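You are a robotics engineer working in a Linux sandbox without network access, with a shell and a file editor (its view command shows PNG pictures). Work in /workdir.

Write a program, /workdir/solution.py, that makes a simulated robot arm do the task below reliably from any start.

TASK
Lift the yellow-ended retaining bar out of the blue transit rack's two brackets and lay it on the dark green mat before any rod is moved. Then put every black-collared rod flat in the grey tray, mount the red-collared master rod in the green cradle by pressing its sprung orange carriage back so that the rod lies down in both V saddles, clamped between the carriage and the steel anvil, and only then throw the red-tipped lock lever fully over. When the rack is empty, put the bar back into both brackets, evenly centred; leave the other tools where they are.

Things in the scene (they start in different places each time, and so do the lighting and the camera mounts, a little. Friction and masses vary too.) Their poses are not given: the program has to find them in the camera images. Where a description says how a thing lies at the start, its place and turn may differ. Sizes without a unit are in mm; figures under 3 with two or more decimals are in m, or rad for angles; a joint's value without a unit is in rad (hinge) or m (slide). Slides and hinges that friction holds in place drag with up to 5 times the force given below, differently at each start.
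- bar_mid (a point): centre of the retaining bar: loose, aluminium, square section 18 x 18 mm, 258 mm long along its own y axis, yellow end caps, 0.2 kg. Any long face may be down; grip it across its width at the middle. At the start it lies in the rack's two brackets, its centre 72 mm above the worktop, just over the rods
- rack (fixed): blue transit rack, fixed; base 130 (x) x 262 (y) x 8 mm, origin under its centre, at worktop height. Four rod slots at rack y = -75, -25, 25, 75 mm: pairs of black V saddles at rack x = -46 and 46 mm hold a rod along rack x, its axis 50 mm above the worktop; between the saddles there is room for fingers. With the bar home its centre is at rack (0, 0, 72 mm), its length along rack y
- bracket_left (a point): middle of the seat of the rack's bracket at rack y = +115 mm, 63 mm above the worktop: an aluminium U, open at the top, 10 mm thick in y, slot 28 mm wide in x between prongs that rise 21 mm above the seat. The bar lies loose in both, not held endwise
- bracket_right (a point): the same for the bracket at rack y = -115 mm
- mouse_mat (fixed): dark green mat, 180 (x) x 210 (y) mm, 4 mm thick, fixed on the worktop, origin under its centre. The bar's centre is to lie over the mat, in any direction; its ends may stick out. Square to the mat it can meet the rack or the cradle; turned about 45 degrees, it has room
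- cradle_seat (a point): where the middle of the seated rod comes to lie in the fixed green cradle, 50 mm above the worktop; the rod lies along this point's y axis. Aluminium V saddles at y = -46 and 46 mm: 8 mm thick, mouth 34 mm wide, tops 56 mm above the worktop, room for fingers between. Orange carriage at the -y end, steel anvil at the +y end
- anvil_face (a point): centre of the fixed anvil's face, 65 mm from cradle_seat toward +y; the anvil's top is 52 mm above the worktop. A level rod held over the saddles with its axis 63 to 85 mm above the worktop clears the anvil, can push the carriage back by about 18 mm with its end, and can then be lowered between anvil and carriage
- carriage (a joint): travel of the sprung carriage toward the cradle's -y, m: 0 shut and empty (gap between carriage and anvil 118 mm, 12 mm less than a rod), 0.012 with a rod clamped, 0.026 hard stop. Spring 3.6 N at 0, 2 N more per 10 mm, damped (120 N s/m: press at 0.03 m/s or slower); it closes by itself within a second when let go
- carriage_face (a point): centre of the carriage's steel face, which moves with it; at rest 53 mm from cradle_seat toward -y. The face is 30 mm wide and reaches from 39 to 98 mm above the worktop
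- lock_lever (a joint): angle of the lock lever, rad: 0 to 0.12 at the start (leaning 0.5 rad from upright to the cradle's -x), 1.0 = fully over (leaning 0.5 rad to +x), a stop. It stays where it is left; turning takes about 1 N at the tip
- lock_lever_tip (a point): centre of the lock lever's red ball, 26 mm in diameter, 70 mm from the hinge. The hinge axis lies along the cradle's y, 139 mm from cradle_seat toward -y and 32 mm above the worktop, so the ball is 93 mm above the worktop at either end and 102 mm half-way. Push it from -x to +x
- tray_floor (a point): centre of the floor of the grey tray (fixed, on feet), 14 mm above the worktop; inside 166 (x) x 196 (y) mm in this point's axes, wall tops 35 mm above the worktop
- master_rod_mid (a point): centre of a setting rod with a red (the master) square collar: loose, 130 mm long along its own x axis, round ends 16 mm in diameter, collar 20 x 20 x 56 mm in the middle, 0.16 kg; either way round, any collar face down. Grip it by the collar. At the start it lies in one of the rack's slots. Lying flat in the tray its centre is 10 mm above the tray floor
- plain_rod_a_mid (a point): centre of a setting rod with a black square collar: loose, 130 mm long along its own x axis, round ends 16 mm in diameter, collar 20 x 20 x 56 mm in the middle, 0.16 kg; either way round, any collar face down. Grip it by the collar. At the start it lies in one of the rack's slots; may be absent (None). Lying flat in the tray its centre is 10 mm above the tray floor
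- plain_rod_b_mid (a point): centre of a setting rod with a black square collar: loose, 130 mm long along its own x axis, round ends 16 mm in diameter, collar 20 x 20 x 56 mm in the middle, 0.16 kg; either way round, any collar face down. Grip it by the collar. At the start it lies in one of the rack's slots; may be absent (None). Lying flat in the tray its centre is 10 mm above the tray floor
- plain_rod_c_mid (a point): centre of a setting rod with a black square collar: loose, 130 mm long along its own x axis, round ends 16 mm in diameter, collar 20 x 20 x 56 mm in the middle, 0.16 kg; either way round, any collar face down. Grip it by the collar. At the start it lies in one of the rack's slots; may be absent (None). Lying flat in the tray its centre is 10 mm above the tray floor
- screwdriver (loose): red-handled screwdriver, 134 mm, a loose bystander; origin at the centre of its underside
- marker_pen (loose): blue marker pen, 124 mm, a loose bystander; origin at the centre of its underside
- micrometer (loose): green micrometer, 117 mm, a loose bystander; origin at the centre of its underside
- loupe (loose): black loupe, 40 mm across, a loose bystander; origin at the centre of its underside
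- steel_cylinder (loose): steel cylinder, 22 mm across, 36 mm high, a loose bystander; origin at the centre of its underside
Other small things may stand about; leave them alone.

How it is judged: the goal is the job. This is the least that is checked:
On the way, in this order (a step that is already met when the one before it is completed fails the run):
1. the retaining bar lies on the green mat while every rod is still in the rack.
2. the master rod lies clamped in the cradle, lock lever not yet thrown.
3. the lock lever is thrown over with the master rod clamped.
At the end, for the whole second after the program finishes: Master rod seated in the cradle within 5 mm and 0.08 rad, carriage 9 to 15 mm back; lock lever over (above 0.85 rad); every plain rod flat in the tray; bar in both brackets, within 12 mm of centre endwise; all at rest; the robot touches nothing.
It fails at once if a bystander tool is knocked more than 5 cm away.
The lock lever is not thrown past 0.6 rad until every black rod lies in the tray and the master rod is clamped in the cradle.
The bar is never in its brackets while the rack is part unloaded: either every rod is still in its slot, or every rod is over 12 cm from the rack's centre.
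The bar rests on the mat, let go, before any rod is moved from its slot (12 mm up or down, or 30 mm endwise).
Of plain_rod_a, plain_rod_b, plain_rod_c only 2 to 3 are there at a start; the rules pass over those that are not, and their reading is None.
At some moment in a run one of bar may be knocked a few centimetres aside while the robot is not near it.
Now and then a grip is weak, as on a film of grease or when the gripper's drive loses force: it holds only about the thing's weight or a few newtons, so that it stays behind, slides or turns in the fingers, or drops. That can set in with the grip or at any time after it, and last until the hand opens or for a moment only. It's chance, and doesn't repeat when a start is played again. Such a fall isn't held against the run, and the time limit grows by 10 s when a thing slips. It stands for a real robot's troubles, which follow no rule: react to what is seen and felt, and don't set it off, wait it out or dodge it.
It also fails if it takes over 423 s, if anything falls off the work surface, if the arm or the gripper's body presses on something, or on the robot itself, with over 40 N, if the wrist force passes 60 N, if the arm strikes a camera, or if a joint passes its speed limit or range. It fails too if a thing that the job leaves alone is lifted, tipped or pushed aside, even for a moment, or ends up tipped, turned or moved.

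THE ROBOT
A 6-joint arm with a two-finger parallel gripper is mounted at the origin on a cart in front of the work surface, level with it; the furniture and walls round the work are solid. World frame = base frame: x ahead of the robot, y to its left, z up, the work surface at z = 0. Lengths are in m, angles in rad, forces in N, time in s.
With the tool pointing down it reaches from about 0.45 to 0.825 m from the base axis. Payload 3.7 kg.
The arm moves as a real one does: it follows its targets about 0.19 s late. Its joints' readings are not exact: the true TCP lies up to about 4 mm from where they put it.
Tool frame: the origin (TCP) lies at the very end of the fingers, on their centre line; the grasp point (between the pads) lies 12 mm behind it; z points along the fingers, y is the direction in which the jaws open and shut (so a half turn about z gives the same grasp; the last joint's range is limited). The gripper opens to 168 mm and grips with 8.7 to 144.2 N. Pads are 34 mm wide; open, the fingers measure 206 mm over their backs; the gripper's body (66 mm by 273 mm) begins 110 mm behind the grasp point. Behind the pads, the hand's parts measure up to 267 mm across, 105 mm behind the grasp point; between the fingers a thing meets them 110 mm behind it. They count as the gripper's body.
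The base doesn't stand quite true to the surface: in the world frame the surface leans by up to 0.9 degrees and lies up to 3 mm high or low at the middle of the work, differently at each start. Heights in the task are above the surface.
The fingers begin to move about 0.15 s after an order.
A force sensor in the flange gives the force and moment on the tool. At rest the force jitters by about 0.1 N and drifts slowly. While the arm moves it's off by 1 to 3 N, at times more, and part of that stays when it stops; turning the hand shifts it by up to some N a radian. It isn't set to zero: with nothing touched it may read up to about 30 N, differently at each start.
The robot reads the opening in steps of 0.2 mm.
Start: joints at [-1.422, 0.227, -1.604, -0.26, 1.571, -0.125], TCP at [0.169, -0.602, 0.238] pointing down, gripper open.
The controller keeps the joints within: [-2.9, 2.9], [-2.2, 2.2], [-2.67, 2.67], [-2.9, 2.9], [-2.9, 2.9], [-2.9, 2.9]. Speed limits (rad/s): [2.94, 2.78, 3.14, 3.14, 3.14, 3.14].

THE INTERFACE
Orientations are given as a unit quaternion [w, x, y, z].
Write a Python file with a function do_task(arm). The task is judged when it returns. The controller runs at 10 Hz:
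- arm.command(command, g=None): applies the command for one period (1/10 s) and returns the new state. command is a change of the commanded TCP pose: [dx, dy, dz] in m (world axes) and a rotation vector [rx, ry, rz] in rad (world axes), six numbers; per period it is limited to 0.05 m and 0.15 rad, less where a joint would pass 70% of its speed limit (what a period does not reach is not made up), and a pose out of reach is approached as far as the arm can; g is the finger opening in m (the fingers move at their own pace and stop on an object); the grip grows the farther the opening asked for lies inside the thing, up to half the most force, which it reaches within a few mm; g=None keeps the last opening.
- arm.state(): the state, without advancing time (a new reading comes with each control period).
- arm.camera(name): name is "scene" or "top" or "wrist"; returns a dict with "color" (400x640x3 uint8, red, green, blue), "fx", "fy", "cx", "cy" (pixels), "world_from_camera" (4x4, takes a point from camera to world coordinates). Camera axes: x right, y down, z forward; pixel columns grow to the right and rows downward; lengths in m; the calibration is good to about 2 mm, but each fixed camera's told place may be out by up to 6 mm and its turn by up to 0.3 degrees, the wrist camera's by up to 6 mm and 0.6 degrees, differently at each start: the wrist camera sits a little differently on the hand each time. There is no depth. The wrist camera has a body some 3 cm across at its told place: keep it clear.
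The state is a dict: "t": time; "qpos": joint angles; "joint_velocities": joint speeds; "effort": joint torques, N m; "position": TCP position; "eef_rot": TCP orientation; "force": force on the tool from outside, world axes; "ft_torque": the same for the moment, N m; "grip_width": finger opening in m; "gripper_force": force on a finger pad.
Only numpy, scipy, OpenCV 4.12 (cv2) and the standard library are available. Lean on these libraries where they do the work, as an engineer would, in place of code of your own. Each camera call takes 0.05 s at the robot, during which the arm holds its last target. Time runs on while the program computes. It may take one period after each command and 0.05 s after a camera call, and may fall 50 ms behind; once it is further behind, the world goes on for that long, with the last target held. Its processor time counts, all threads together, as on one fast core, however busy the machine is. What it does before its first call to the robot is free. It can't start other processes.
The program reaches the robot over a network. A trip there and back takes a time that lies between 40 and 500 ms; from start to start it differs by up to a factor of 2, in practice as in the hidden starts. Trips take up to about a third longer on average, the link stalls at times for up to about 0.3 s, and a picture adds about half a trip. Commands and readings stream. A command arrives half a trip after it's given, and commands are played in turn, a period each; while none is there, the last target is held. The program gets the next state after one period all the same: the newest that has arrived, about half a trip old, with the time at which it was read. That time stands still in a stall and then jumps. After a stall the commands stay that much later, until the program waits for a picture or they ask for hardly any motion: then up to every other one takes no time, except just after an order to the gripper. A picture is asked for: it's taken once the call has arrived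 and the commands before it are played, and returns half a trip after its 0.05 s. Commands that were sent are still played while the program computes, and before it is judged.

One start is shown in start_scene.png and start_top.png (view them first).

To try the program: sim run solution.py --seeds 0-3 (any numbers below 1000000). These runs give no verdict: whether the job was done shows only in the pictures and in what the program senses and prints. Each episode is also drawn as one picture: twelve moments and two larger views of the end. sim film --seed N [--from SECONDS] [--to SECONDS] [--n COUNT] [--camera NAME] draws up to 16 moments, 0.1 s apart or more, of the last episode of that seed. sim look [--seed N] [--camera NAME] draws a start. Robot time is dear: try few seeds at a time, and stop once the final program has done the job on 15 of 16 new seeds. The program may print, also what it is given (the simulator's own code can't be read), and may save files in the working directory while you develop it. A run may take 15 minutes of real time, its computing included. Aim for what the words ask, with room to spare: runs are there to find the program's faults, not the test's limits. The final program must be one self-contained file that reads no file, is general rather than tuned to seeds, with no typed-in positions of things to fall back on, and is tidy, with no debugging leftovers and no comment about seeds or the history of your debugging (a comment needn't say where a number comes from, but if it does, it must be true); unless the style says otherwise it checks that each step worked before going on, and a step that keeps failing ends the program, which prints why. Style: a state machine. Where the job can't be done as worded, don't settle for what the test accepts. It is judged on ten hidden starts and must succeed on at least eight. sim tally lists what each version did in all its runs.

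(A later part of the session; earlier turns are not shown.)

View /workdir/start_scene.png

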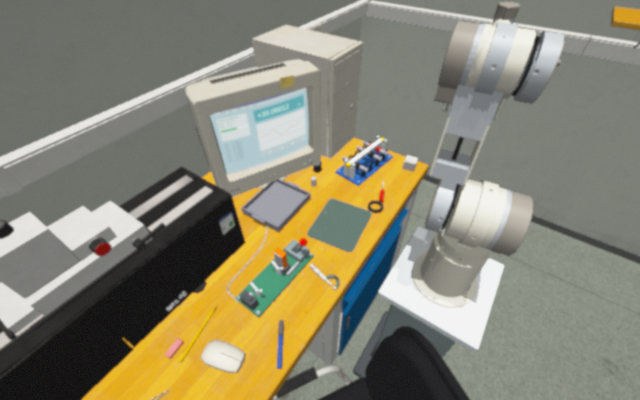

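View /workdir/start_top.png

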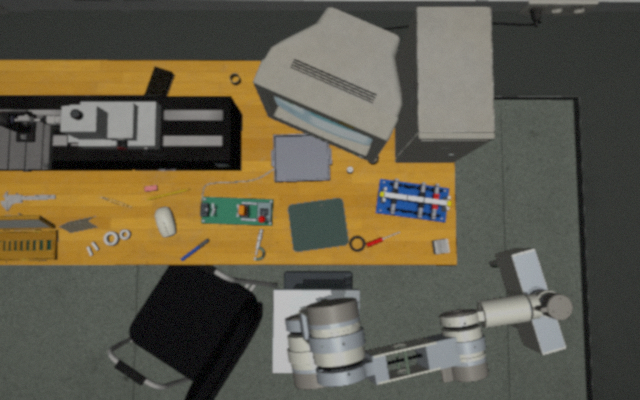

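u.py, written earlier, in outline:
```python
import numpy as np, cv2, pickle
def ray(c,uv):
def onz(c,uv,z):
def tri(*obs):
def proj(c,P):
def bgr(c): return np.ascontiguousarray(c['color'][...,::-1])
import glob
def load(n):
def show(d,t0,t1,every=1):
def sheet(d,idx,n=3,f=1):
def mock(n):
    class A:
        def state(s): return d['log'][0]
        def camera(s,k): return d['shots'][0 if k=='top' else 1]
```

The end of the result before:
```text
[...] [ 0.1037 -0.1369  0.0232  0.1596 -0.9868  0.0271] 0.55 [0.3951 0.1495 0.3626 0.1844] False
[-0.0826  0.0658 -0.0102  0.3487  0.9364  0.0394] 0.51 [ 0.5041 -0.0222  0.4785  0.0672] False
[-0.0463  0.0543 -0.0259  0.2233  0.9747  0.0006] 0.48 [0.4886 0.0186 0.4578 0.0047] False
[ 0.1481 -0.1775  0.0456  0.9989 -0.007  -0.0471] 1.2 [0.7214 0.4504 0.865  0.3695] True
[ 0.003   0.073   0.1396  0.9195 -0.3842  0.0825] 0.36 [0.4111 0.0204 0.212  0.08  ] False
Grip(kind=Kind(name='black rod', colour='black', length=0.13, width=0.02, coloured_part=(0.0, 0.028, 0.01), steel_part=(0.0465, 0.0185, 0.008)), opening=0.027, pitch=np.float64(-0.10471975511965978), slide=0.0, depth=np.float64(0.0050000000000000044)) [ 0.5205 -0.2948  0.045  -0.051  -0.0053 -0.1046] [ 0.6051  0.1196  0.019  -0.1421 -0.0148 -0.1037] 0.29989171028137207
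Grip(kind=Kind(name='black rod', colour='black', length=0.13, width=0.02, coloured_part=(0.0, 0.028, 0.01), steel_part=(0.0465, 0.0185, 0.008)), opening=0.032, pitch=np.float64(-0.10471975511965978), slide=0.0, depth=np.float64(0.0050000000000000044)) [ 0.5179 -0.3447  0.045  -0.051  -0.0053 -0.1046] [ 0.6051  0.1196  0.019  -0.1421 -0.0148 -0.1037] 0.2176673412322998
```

```bash
cd /workdir; cat >> touch.py <<'E'
    job.report('rest')
    job.stow_plain_rod(); job.report('x'); print(job.check_plain_rods())
E
cat solution.py hook.py touch.py > dev.py; sim run dev.py --seeds 6
```

```text
seed 6: stopped at 74.79 s: the force at the wrist passed 60 N (74.79 s, 8.93 s of it while the program computed)
  peaks (forces smoothed over 0.04 s; joint_speed as a share of its limit): {'wrist_N': 69.55, 'joint_speed': 0.45}
  printed:
    d/r_68b4e
          cal [  3.3244   4.2483   3.0347  -2.6558  -1.1991   3.2765  -1.7332   4.5206   1.519   -1.013    5.88    -3.4538  -9.0866  -2.1915 233.5699] 
          [ 0.5161 -0.3701 -0.0518  0.3923 -0.0066  0.135   0.6052  0.0645 -0.142   0.4357  0.2721  0.0499]
          see bar rack (-1.1,34.8,69.6) yaw 90.2 pitch 0.6 score 1.41
          plan: hand yaw 87 tilt 16 slide 0.0 goal (422.3,-6.6,13.0) yaw 120.0 pitch 0.0
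          closed w 20.4 f 13
          pitch 0 depth -1.0 goalroll 4 w 19.8 f 0
          lowered to 1.2 f 0
          see bar rack (-0.6,35.8,70.7) yaw 85.2 pitch 0.8 score 1.12
    State.LAY_BAR_ON_MAT
      64.4 s  x
          see black rod rack (0.1,75.6,50.0) yaw -0.2 pitch 1.0 score 0.82
    State.STOW_PLAIN_ROD
          plan: hand yaw -3 tilt 6 slide 0.0 goal (604.9,119.1,24.0) yaw -8.1 pitch 0.0
seed 6 drawn, picture: /workdir/pics/film_6_6.png
1 run
```

```bash
cd /workdir; python3 -c "
from u import *
d=load('68b4e');show(d,32.5,39);print();show(d,72,76);sheet(d,range(9,d['n']),2,1.2)"; sim film --seed 6 --from 34 --to 41 --n 12 --camera wrist
```

View /workdir/m.png

```text
32.53 /lay_bar_on_mat/fetch/feel [ 516.7 -335.1   78.8] [-0.1 -0.1 -8.2] [-11.6   8.4   1.5] g 30.0 w 30.1 f 0.0
32.59 /lay_bar_on_mat/fetch/feel [ 516.6 -335.2   76.8] [-0.1 -0.  -6.3] [-12.1   8.5   1.1] g 30.0 w 30.1 f 0.0
32.69 /lay_bar_on_mat/fetch/feel [ 516.6 -335.2   75.7] [-0.1 -0.  -5.2] [-11.7   8.    1. ] g 30.0 w 30.1 f 0.0
32.83 /lay_bar_on_mat/fetch/feel [ 516.6 -335.2   73.8] [-0.  -0.  -3.2] [-10.7   9.4   1.1] g 30.0 w 30.1 f 0.0
32.92 /lay_bar_on_mat/fetch/feel [ 516.4 -335.1   71.4] [ 0.1 -0.1 -0.8] [-11.3   9.1   0.9] g 30.0 w 30.1 f 0.0
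33.03 /fetch/close_lightly/set_fingers [ 516.4 -335.1   70.7] [ 0.1 -0.1 -0.1] [-11.3   8.5   1. ] g 23.0 w 30.1 f 0.0
33.12 /fetch/close_lightly/set_fingers [ 516.6 -335.2   70.8] [-0.   0.  -0.2] [-11.2   8.4   0.8] g 23.0 w 30.1 f 0.0
33.22 /fetch/close_lightly/set_fingers [ 516.6 -335.3   70.9] [-0.1  0.1 -0.3] [-11.4   8.8   0.9] g 23.0 w 30.1 f 0.0
33.33 /fetch/close_lightly/set_fingers [ 516.6 -335.3   70.9] [-0.1  0.1 -0.3] [-11.6   8.3   1. ] g 23.0 w 30.1 f 0.0
33.43 /fetch/close_lightly/set_fingers [ 516.6 -335.3   70.7] [-0.1  0.  -0.2] [-10.6   8.    1.7] g 23.0 w 25.2 f 0.4
33.52 /fetch/close_lightly/set_fingers [ 516.6 -335.3   70.7] [-0.1  0.  -0.1] [-10.9   8.2   1.7] g 23.0 w 23.5 f 0.2
33.63 y_bar_on_mat/fetch/close_lightly [ 516.6 -335.3   70.7] [-0.1  0.1 -0.2] [-11.1   8.    1.7] g 21.9 w 23.1 f 0.3
33.73 y_bar_on_mat/fetch/close_lightly [ 516.6 -335.3   70.7] [-0.1  0.1 -0.2] [-11.1   8.1   1.9] g 21.5 w 23.1 f 0.4
33.83 y_bar_on_mat/fetch/close_lightly [ 516.6 -335.3   70.7] [-0.1  0.1 -0.2] [-10.9   8.    1.8] g 21.5 w 23.1 f 0.4
33.92 y_bar_on_mat/fetch/close_lightly [ 516.6 -335.3   70.7] [-0.1  0.1 -0.2] [-11.    8.    1.8] g 21.5 w 23.1 f 0.4
34.01 y_bar_on_mat/fetch/close_lightly [ 516.6 -335.3   70.7] [-0.1  0.1 -0.2] [-10.7   7.7   2.1] g 21.5 w 22.7 f 1.2
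34.12 y_bar_on_mat/fetch/close_lightly [ 516.6 -335.3   70.7] [-0.1  0.1 -0.1] [-11.1   8.2   2.4] g 21.1 w 21.9 f 4.4
34.23 y_bar_on_mat/fetch/close_lightly [ 516.6 -335.2   70.6] [-0. -0. -0.] [-11.    8.3   2.6] g 21.1 w 21.7 f 5.3
34.33 y_bar_on_mat/fetch/close_lightly [ 516.6 -335.2   70.6] [-0. -0. -0.] [-10.9   8.2   2.7] g 20.9 w 21.7 f 5.4
34.43 y_bar_on_mat/fetch/close_lightly [ 516.6 -335.2   70.6] [-0. -0. -0.] [-10.9   8.2   2.4] g 20.9 w 21.7 f 5.4
34.53 y_bar_on_mat/fetch/close_lightly [ 516.6 -335.2   70.6] [-0.  0. -0.] [-11.    8.3   3. ] g 20.9 w 21.3 f 6.1
34.62 y_bar_on_mat/fetch/close_lightly [ 516.6 -335.2   70.6] [-0.1  0.  -0. ] [-11.    8.1   2.8] g 20.5 w 21.3 f 6.5
34.73 y_bar_on_mat/fetch/close_lightly [ 516.6 -335.2   70.6] [-0.1  0.  -0.1] [-11.1   8.2   2.9] g 20.5 w 21.1 f 6.8
34.83 y_bar_on_mat/fetch/close_lightly [ 516.6 -335.2   70.6] [-0.1  0.  -0.1] [-11.1   8.2   3. ] g 20.3 w 21.1 f 7.7
34.92 y_bar_on_mat/fetch/close_lightly [ 516.6 -335.2   70.6] [-0.1  0.  -0.1] [-11.4   8.    2.9] g 20.3 w 21.1 f 7.7
35.03 y_bar_on_mat/fetch/close_lightly [ 516.6 -335.2   70.6] [-0.1  0.  -0.1] [-11.3   8.1   3.5] g 20.3 w 21.0 f 8.1
35.13 y_bar_on_mat/fetch/close_lightly [ 516.6 -335.3   70.7] [-0.1  0.  -0.1] [-11.4   8.3   3.4] g 20.2 w 20.8 f 8.9
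35.23 y_bar_on_mat/fetch/close_lightly [ 516.6 -335.3   70.7] [-0.1  0.  -0.1] [-11.3   8.1   3.3] g 20.0 w 20.8 f 10.2
35.33 y_bar_on_mat/fetch/close_lightly [ 516.6 -335.3   70.7] [-0.1  0.  -0.1] [-11.2   8.4   3.3] g 20.0 w 20.6 f 10.8
35.41 y_bar_on_mat/fetch/close_lightly [ 516.6 -335.3   70.7] [-0.1  0.  -0.1] [-11.3   8.1   3.2] g 19.8 w 20.6 f 10.8
35.53 y_bar_on_mat/fetch/close_lightly [ 516.6 -335.3   70.7] [-0.1  0.  -0.1] [-11.2   8.2   3.4] g 19.8 w 20.6 f 11.2
35.63 y_bar_on_mat/fetch/close_lightly [ 516.6 -335.3   70.7] [-0.1  0.  -0.1] [-11.2   8.1   3.8] g 19.8 w 20.4 f 12.8
35.69 /lay_bar_on_mat/fetch/line [ 516.6 -335.3   70.7] [-0.1  0.  -0.1] [-11.2   8.1   3.4] g 19.8 w 20.4 f 13.8
35.77 /lay_bar_on_mat/fetch/line [ 516.6 -335.3   70.7] [-0.1  0.   1.5] [-11.3   7.9   3.6] g 19.8 w 20.4 f 13.9
35.93 /lay_bar_on_mat/fetch/line [ 516.6 -335.3   70.7] [-0.1  0.   3.1] [-11.4   8.1   3.3] g 19.8 w 20.2 f 16.4
36.03 /lay_bar_on_mat/fetch/line [ 516.6 -335.3   70.7] [-0.1  0.   4.7] [-11.3   8.4   3.3] g 19.8 w 20.2 f 16.4
36.11 /lay_bar_on_mat/fetch/line [ 516.6 -335.3   70.7] [-0.1  0.   6.3] [-11.2   7.7   4. ] g 19.8 w 20.2 f 14.0
36.19 /lay_bar_on_mat/fetch/line [ 516.6 -335.2   70.7] [-0.   0.   7.9] [-11.5   8.4   0.1] g 19.8 w 20.0 f 7.2
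36.33 /lay_bar_on_mat/fetch/line [ 516.2 -334.9   70.9] [ 0.3 -0.3 10.4] [-12.    8.5  -0.6] g 19.8 w 19.8 f 0.5
36.38 /lay_bar_on_mat/fetch/line [ 516.  -334.7   73. ] [ 0.5 -0.5 15.3] [-11.3   7.7   0.9] g 19.8 w 19.8 f 0.0
36.40 /lay_bar_on_mat/fetch/line [ 516.1 -334.7   73.9] [ 0.5 -0.5 23.4] [-11.    7.9   0.5] g 19.8 w 19.8 f 0.0
36.63 /lay_bar_on_mat/fetch/line [ 516.1 -334.7   74.3] [ 0.5 -0.5 31.9] [-11.    8.1  -0.3] g 19.8 w 19.8 f 0.1
36.73 /lay_bar_on_mat/fetch/line [ 516.2 -334.9   78.8] [ 0.3 -0.3 34.3] [-11.4   8.6   0.2] g 19.8 w 19.8 f 0.1
36.80 /lay_bar_on_mat/fetch/travel [ 516.2 -334.9   82.3] [ 0.3 -0.3 33.6] [-12.4   8.1   1.1] g 19.8 w 19.8 f 0.0
36.92 /lay_bar_on_mat/fetch/travel [ 516.7 -335.4   86.1] [-1.6  2.8 29.9] [-13.    8.6   0.2] g 19.8 w 19.8 f 0.0
37.02 /lay_bar_on_mat/fetch/travel [ 516.3 -335.1   91.2] [-5.3 10.  24.8] [-11.7   8.3   0.5] g 19.8 w 19.8 f 0.0
37.12 /lay_bar_on_mat/fetch/travel [ 516.3 -335.2   98.4] [-11.4  21.9  17.5] [-12.1   7.4   1.7] g 19.8 w 19.8 f 0.0
37.23 /lay_bar_on_mat/fetch/travel [ 516.9 -335.7  107.2] [-19.2  38.1   8.8] [-11.6   7.9   1.6] g 19.8 w 19.8 f 0.0
37.33 /lay_bar_on_mat/fetch/travel [ 517.1 -336.   113.4] [-27.2  57.    2.6] [-11.    6.7   1.3] g 19.8 w 19.8 f 0.0
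37.42 /lay_bar_on_mat/fetch/travel [ 516.2 -334.9  115.8] [-34.3  77.3   0.1] [-11.1   5.7   1.1] g 19.8 w 19.8 f 0.0
37.47 /lay_bar_on_mat/fetch/travel [ 513.4 -330.5  115.3] [-39.1  96.2   0.7] [-11.4   6.6   0.8] g 19.8 w 19.8 f 0.0
37.64 /lay_bar_on_mat/fetch/travel [ 511.6 -327.2  114.8] [-44.2 117.7   1.2] [-11.3   7.2   1.1] g 19.8 w 19.8 f 0.0
37.72 /lay_bar_on_mat/fetch/travel [ 502.  -306.8  115.2] [-40.9 122.9   0.7] [-11.3   6.1   0.7] g 19.8 w 19.8 f 0.0
37.77 /lay_bar_on_mat/fetch/travel [ 497.1 -295.   115.8] [-41.6 137.1   0.2] [-11.2   7.1   0.9] g 19.8 w 19.8 f 0.0
37.91 /lay_bar_on_mat/fetch/travel [ 492.9 -284.7  116. ] [-42.7 152.3  -0. ] [-11.8   6.9  -0. ] g 19.8 w 19.8 f 0.0
38.02 /lay_bar_on_mat/fetch/travel [ 483.1 -257.5  116.3] [-37.7 150.   -0.3] [-11.6   7.3   2. ] g 19.8 w 19.8 f 0.0
38.11 /lay_bar_on_mat/fetch/travel [ 475.4 -232.7  116.5] [-34.6 148.5  -0.5] [-11.3   7.2   1.9] g 19.8 w 19.8 f 0.0
38.18 /lay_bar_on_mat/fetch/travel [ 469.3 -210.4  116.6] [-33.  147.5  -0.7] [-11.2   7.1   1.7] g 19.8 w 19.8 f 0.0
38.32 /lay_bar_on_mat/fetch/travel [ 464.7 -191.5  116.7] [-32.6 147.3  -0.8] [-9.7  7.3  2.4] g 19.8 w 19.8 f 0.0
38.41 /lay_bar_on_mat/fetch/travel [ 457.2 -157.4  116.9] [-28.9 128.8  -0.9] [-9.9  6.6  2.4] g 19.8 w 19.8 f 0.0
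38.53 /lay_bar_on_mat/fetch/travel [ 452.4 -134.2  116.9] [-27.2 117.4  -0.9] [-10.9   7.1   1.9] g 19.8 w 19.8 f 0.0
38.62 /lay_bar_on_mat/fetch/travel [ 446.3 -103.7  116.9] [-23.2  94.5  -0.9] [-10.8   7.4   1.8] g 19.8 w 19.8 f 0.0
38.73 /lay_bar_on_mat/fetch/settle [441.3 -82.6 116.2] [-19.   76.   -0.2] [-10.1   6.8   2.2] g 19.8 w 19.8 f 0.0
38.82 /lay_bar_on_mat/fetch/settle [436.3 -61.7 115.7] [-13.9  55.1   0.3] [-10.4   7.1   2.4] g 19.8 w 19.8 f 0.0
38.91 /lay_bar_on_mat/fetch/settle [432.4 -45.  115.7] [-10.1  38.4   0.3] [-8.6  7.5  1.6] g 19.8 w 19.8 f 0.0

72.06 /fetch/travel [ 441.2 -421.7  150. ] [23.8 38.  -4.5] [-12.2  14.4   1.6] g 27.0 w 158.3 f 0.0
72.17 /fetch/travel [ 443.  -419.   149.5] [32.5 52.  -6. ] [-12.9  14.9   1.2] g 27.0 w 140.8 f 0.0
72.27 /fetch/travel [ 448.3 -410.3  148. ] [38.  60.4 -6.5] [-12.7  14.8   0.8] g 27.0 w 126.7 f 0.0
72.37 /fetch/travel [ 455.  -399.9  147. ] [41.7 66.6 -7.5] [-12.6  15.5   1.8] g 27.0 w 111.2 f 0.0
72.41 /fetch/travel [ 463.8 -386.4  145.8] [42.3 68.1 -8.1] [-12.2  15.5   1. ] g 27.0 w 104.6 f 0.0
72.56 /fetch/travel [ 467.7 -380.3  145.2] [46.  74.  -8.9] [-11.9  13.9   0.6] g 27.0 w 81.1 f 0.0
72.62 /fetch/travel [ 482.9 -356.3  142.7] [35.8 58.1 -7.4] [-11.8  15.6   2.2] g 27.0 w 72.2 f 0.0
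72.72 /fetch/set_fingers [ 489.1 -346.7  142. ] [31.5 51.5 -7. ] [-11.8  16.7   2.1] g 27.0 w 55.1 f 0.0
72.86 /fetch/set_fingers [ 499.7 -329.5  140.1] [20.9 34.3 -5.1] [-12.   16.4   1.3] g 27.0 w 34.3 f 0.0
72.95 /fetch/set_fingers [ 510.4 -311.3  137.4] [10.2 16.1 -2.4] [-11.7  17.1   1.3] g 27.0 w 28.1 f 0.0
73.07 /fetch/set_fingers [ 515.6 -302.9  136.3] [ 5.   7.7 -1.3] [-11.   16.3   1.2] g 27.0 w 27.2 f 0.0
73.13 /fetch/settle [ 518.9 -297.8  135.5] [ 1.7  2.6 -0.5] [-10.8  16.2   1.4] g 27.0 w 27.0 f 0.0
73.27 /fetch/settle [ 519.5 -296.8  135.3] [ 1.1  1.6 -0.3] [-11.9  15.7   1.6] g 27.0 w 27.0 f 0.0
73.37 /fetch/settle [ 519.9 -296.4  135.2] [ 0.7  1.2 -0.2] [-12.1  15.7   1.8] g 27.0 w 27.0 f 0.0
73.47 /fetch/settle [ 520.1 -296.2  135.2] [ 0.5  1.  -0.2] [-12.   15.5   1.4] g 27.0 w 27.0 f 0.0
73.55 /fetch/settle [ 520.2 -295.9  135.1] [ 0.4  0.6 -0.1] [-11.8  16.    1.6] g 27.0 w 27.0 f 0.0
73.64 /fetch/line [ 520.4 -295.6  135.1] [ 0.2  0.4 -0.1] [-11.9  15.7   1.6] g 27.0 w 27.0 f 0.0
73.77 /fetch/line [ 520.5 -295.5  135. ] [ 0.1  0.2 -1.8] [-11.8  15.5   1.8] g 27.0 w 27.0 f 0.0
73.86 /fetch/line [ 520.5 -295.3  135. ] [ 0.1  0.1 -6.8] [-12.   15.4   1.9] g 27.0 w 27.0 f 0.0
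73.97 /fetch/line [ 520.6 -295.3  135. ] [  0.    0.1 -14. ] [-12.2  15.8   1.8] g 27.0 w 27.0 f 0.0
74.05 /fetch/line [ 520.6 -295.2  134.8] [  0.   -0.  -22.7] [-11.7  15.7   2. ] g 27.0 w 27.0 f 0.0
74.15 /fetch/line [ 521.  -295.5  134.5] [ -0.4   0.3 -32. ] [-12.1  15.6   3.4] g 27.0 w 27.0 f 0.0
74.27 /fetch/line [ 521.4 -295.9  132.2] [ -0.8   0.7 -39.3] [-12.5  15.6   2.3] g 27.0 w 27.0 f 0.0
74.37 /fetch/line [ 521.1 -295.6  125.2] [ -0.5   0.4 -41.1] [-11.4  14.8   1.9] g 27.0 w 27.0 f 0.0
74.46 /fetch/line [ 520.8 -295.3  117. ] [ -0.2   0.1 -40.2] [-11.4  16.    2.5] g 27.0 w 27.0 f 0.0
74.57 /fetch/line [ 520.7 -295.2  108.7] [ -0.1  -0.  -36.9] [-11.4  16.5   1.2] g 27.0 w 27.0 f 0.0
74.66 /fetch/feel/line [ 520.6 -295.1   98.5] [ -0.   -0.1 -28.5] [-11.8  14.8   1.6] g 27.0 w 27.0 f 0.0
picture: /workdir/pics/part_1_6.png
```

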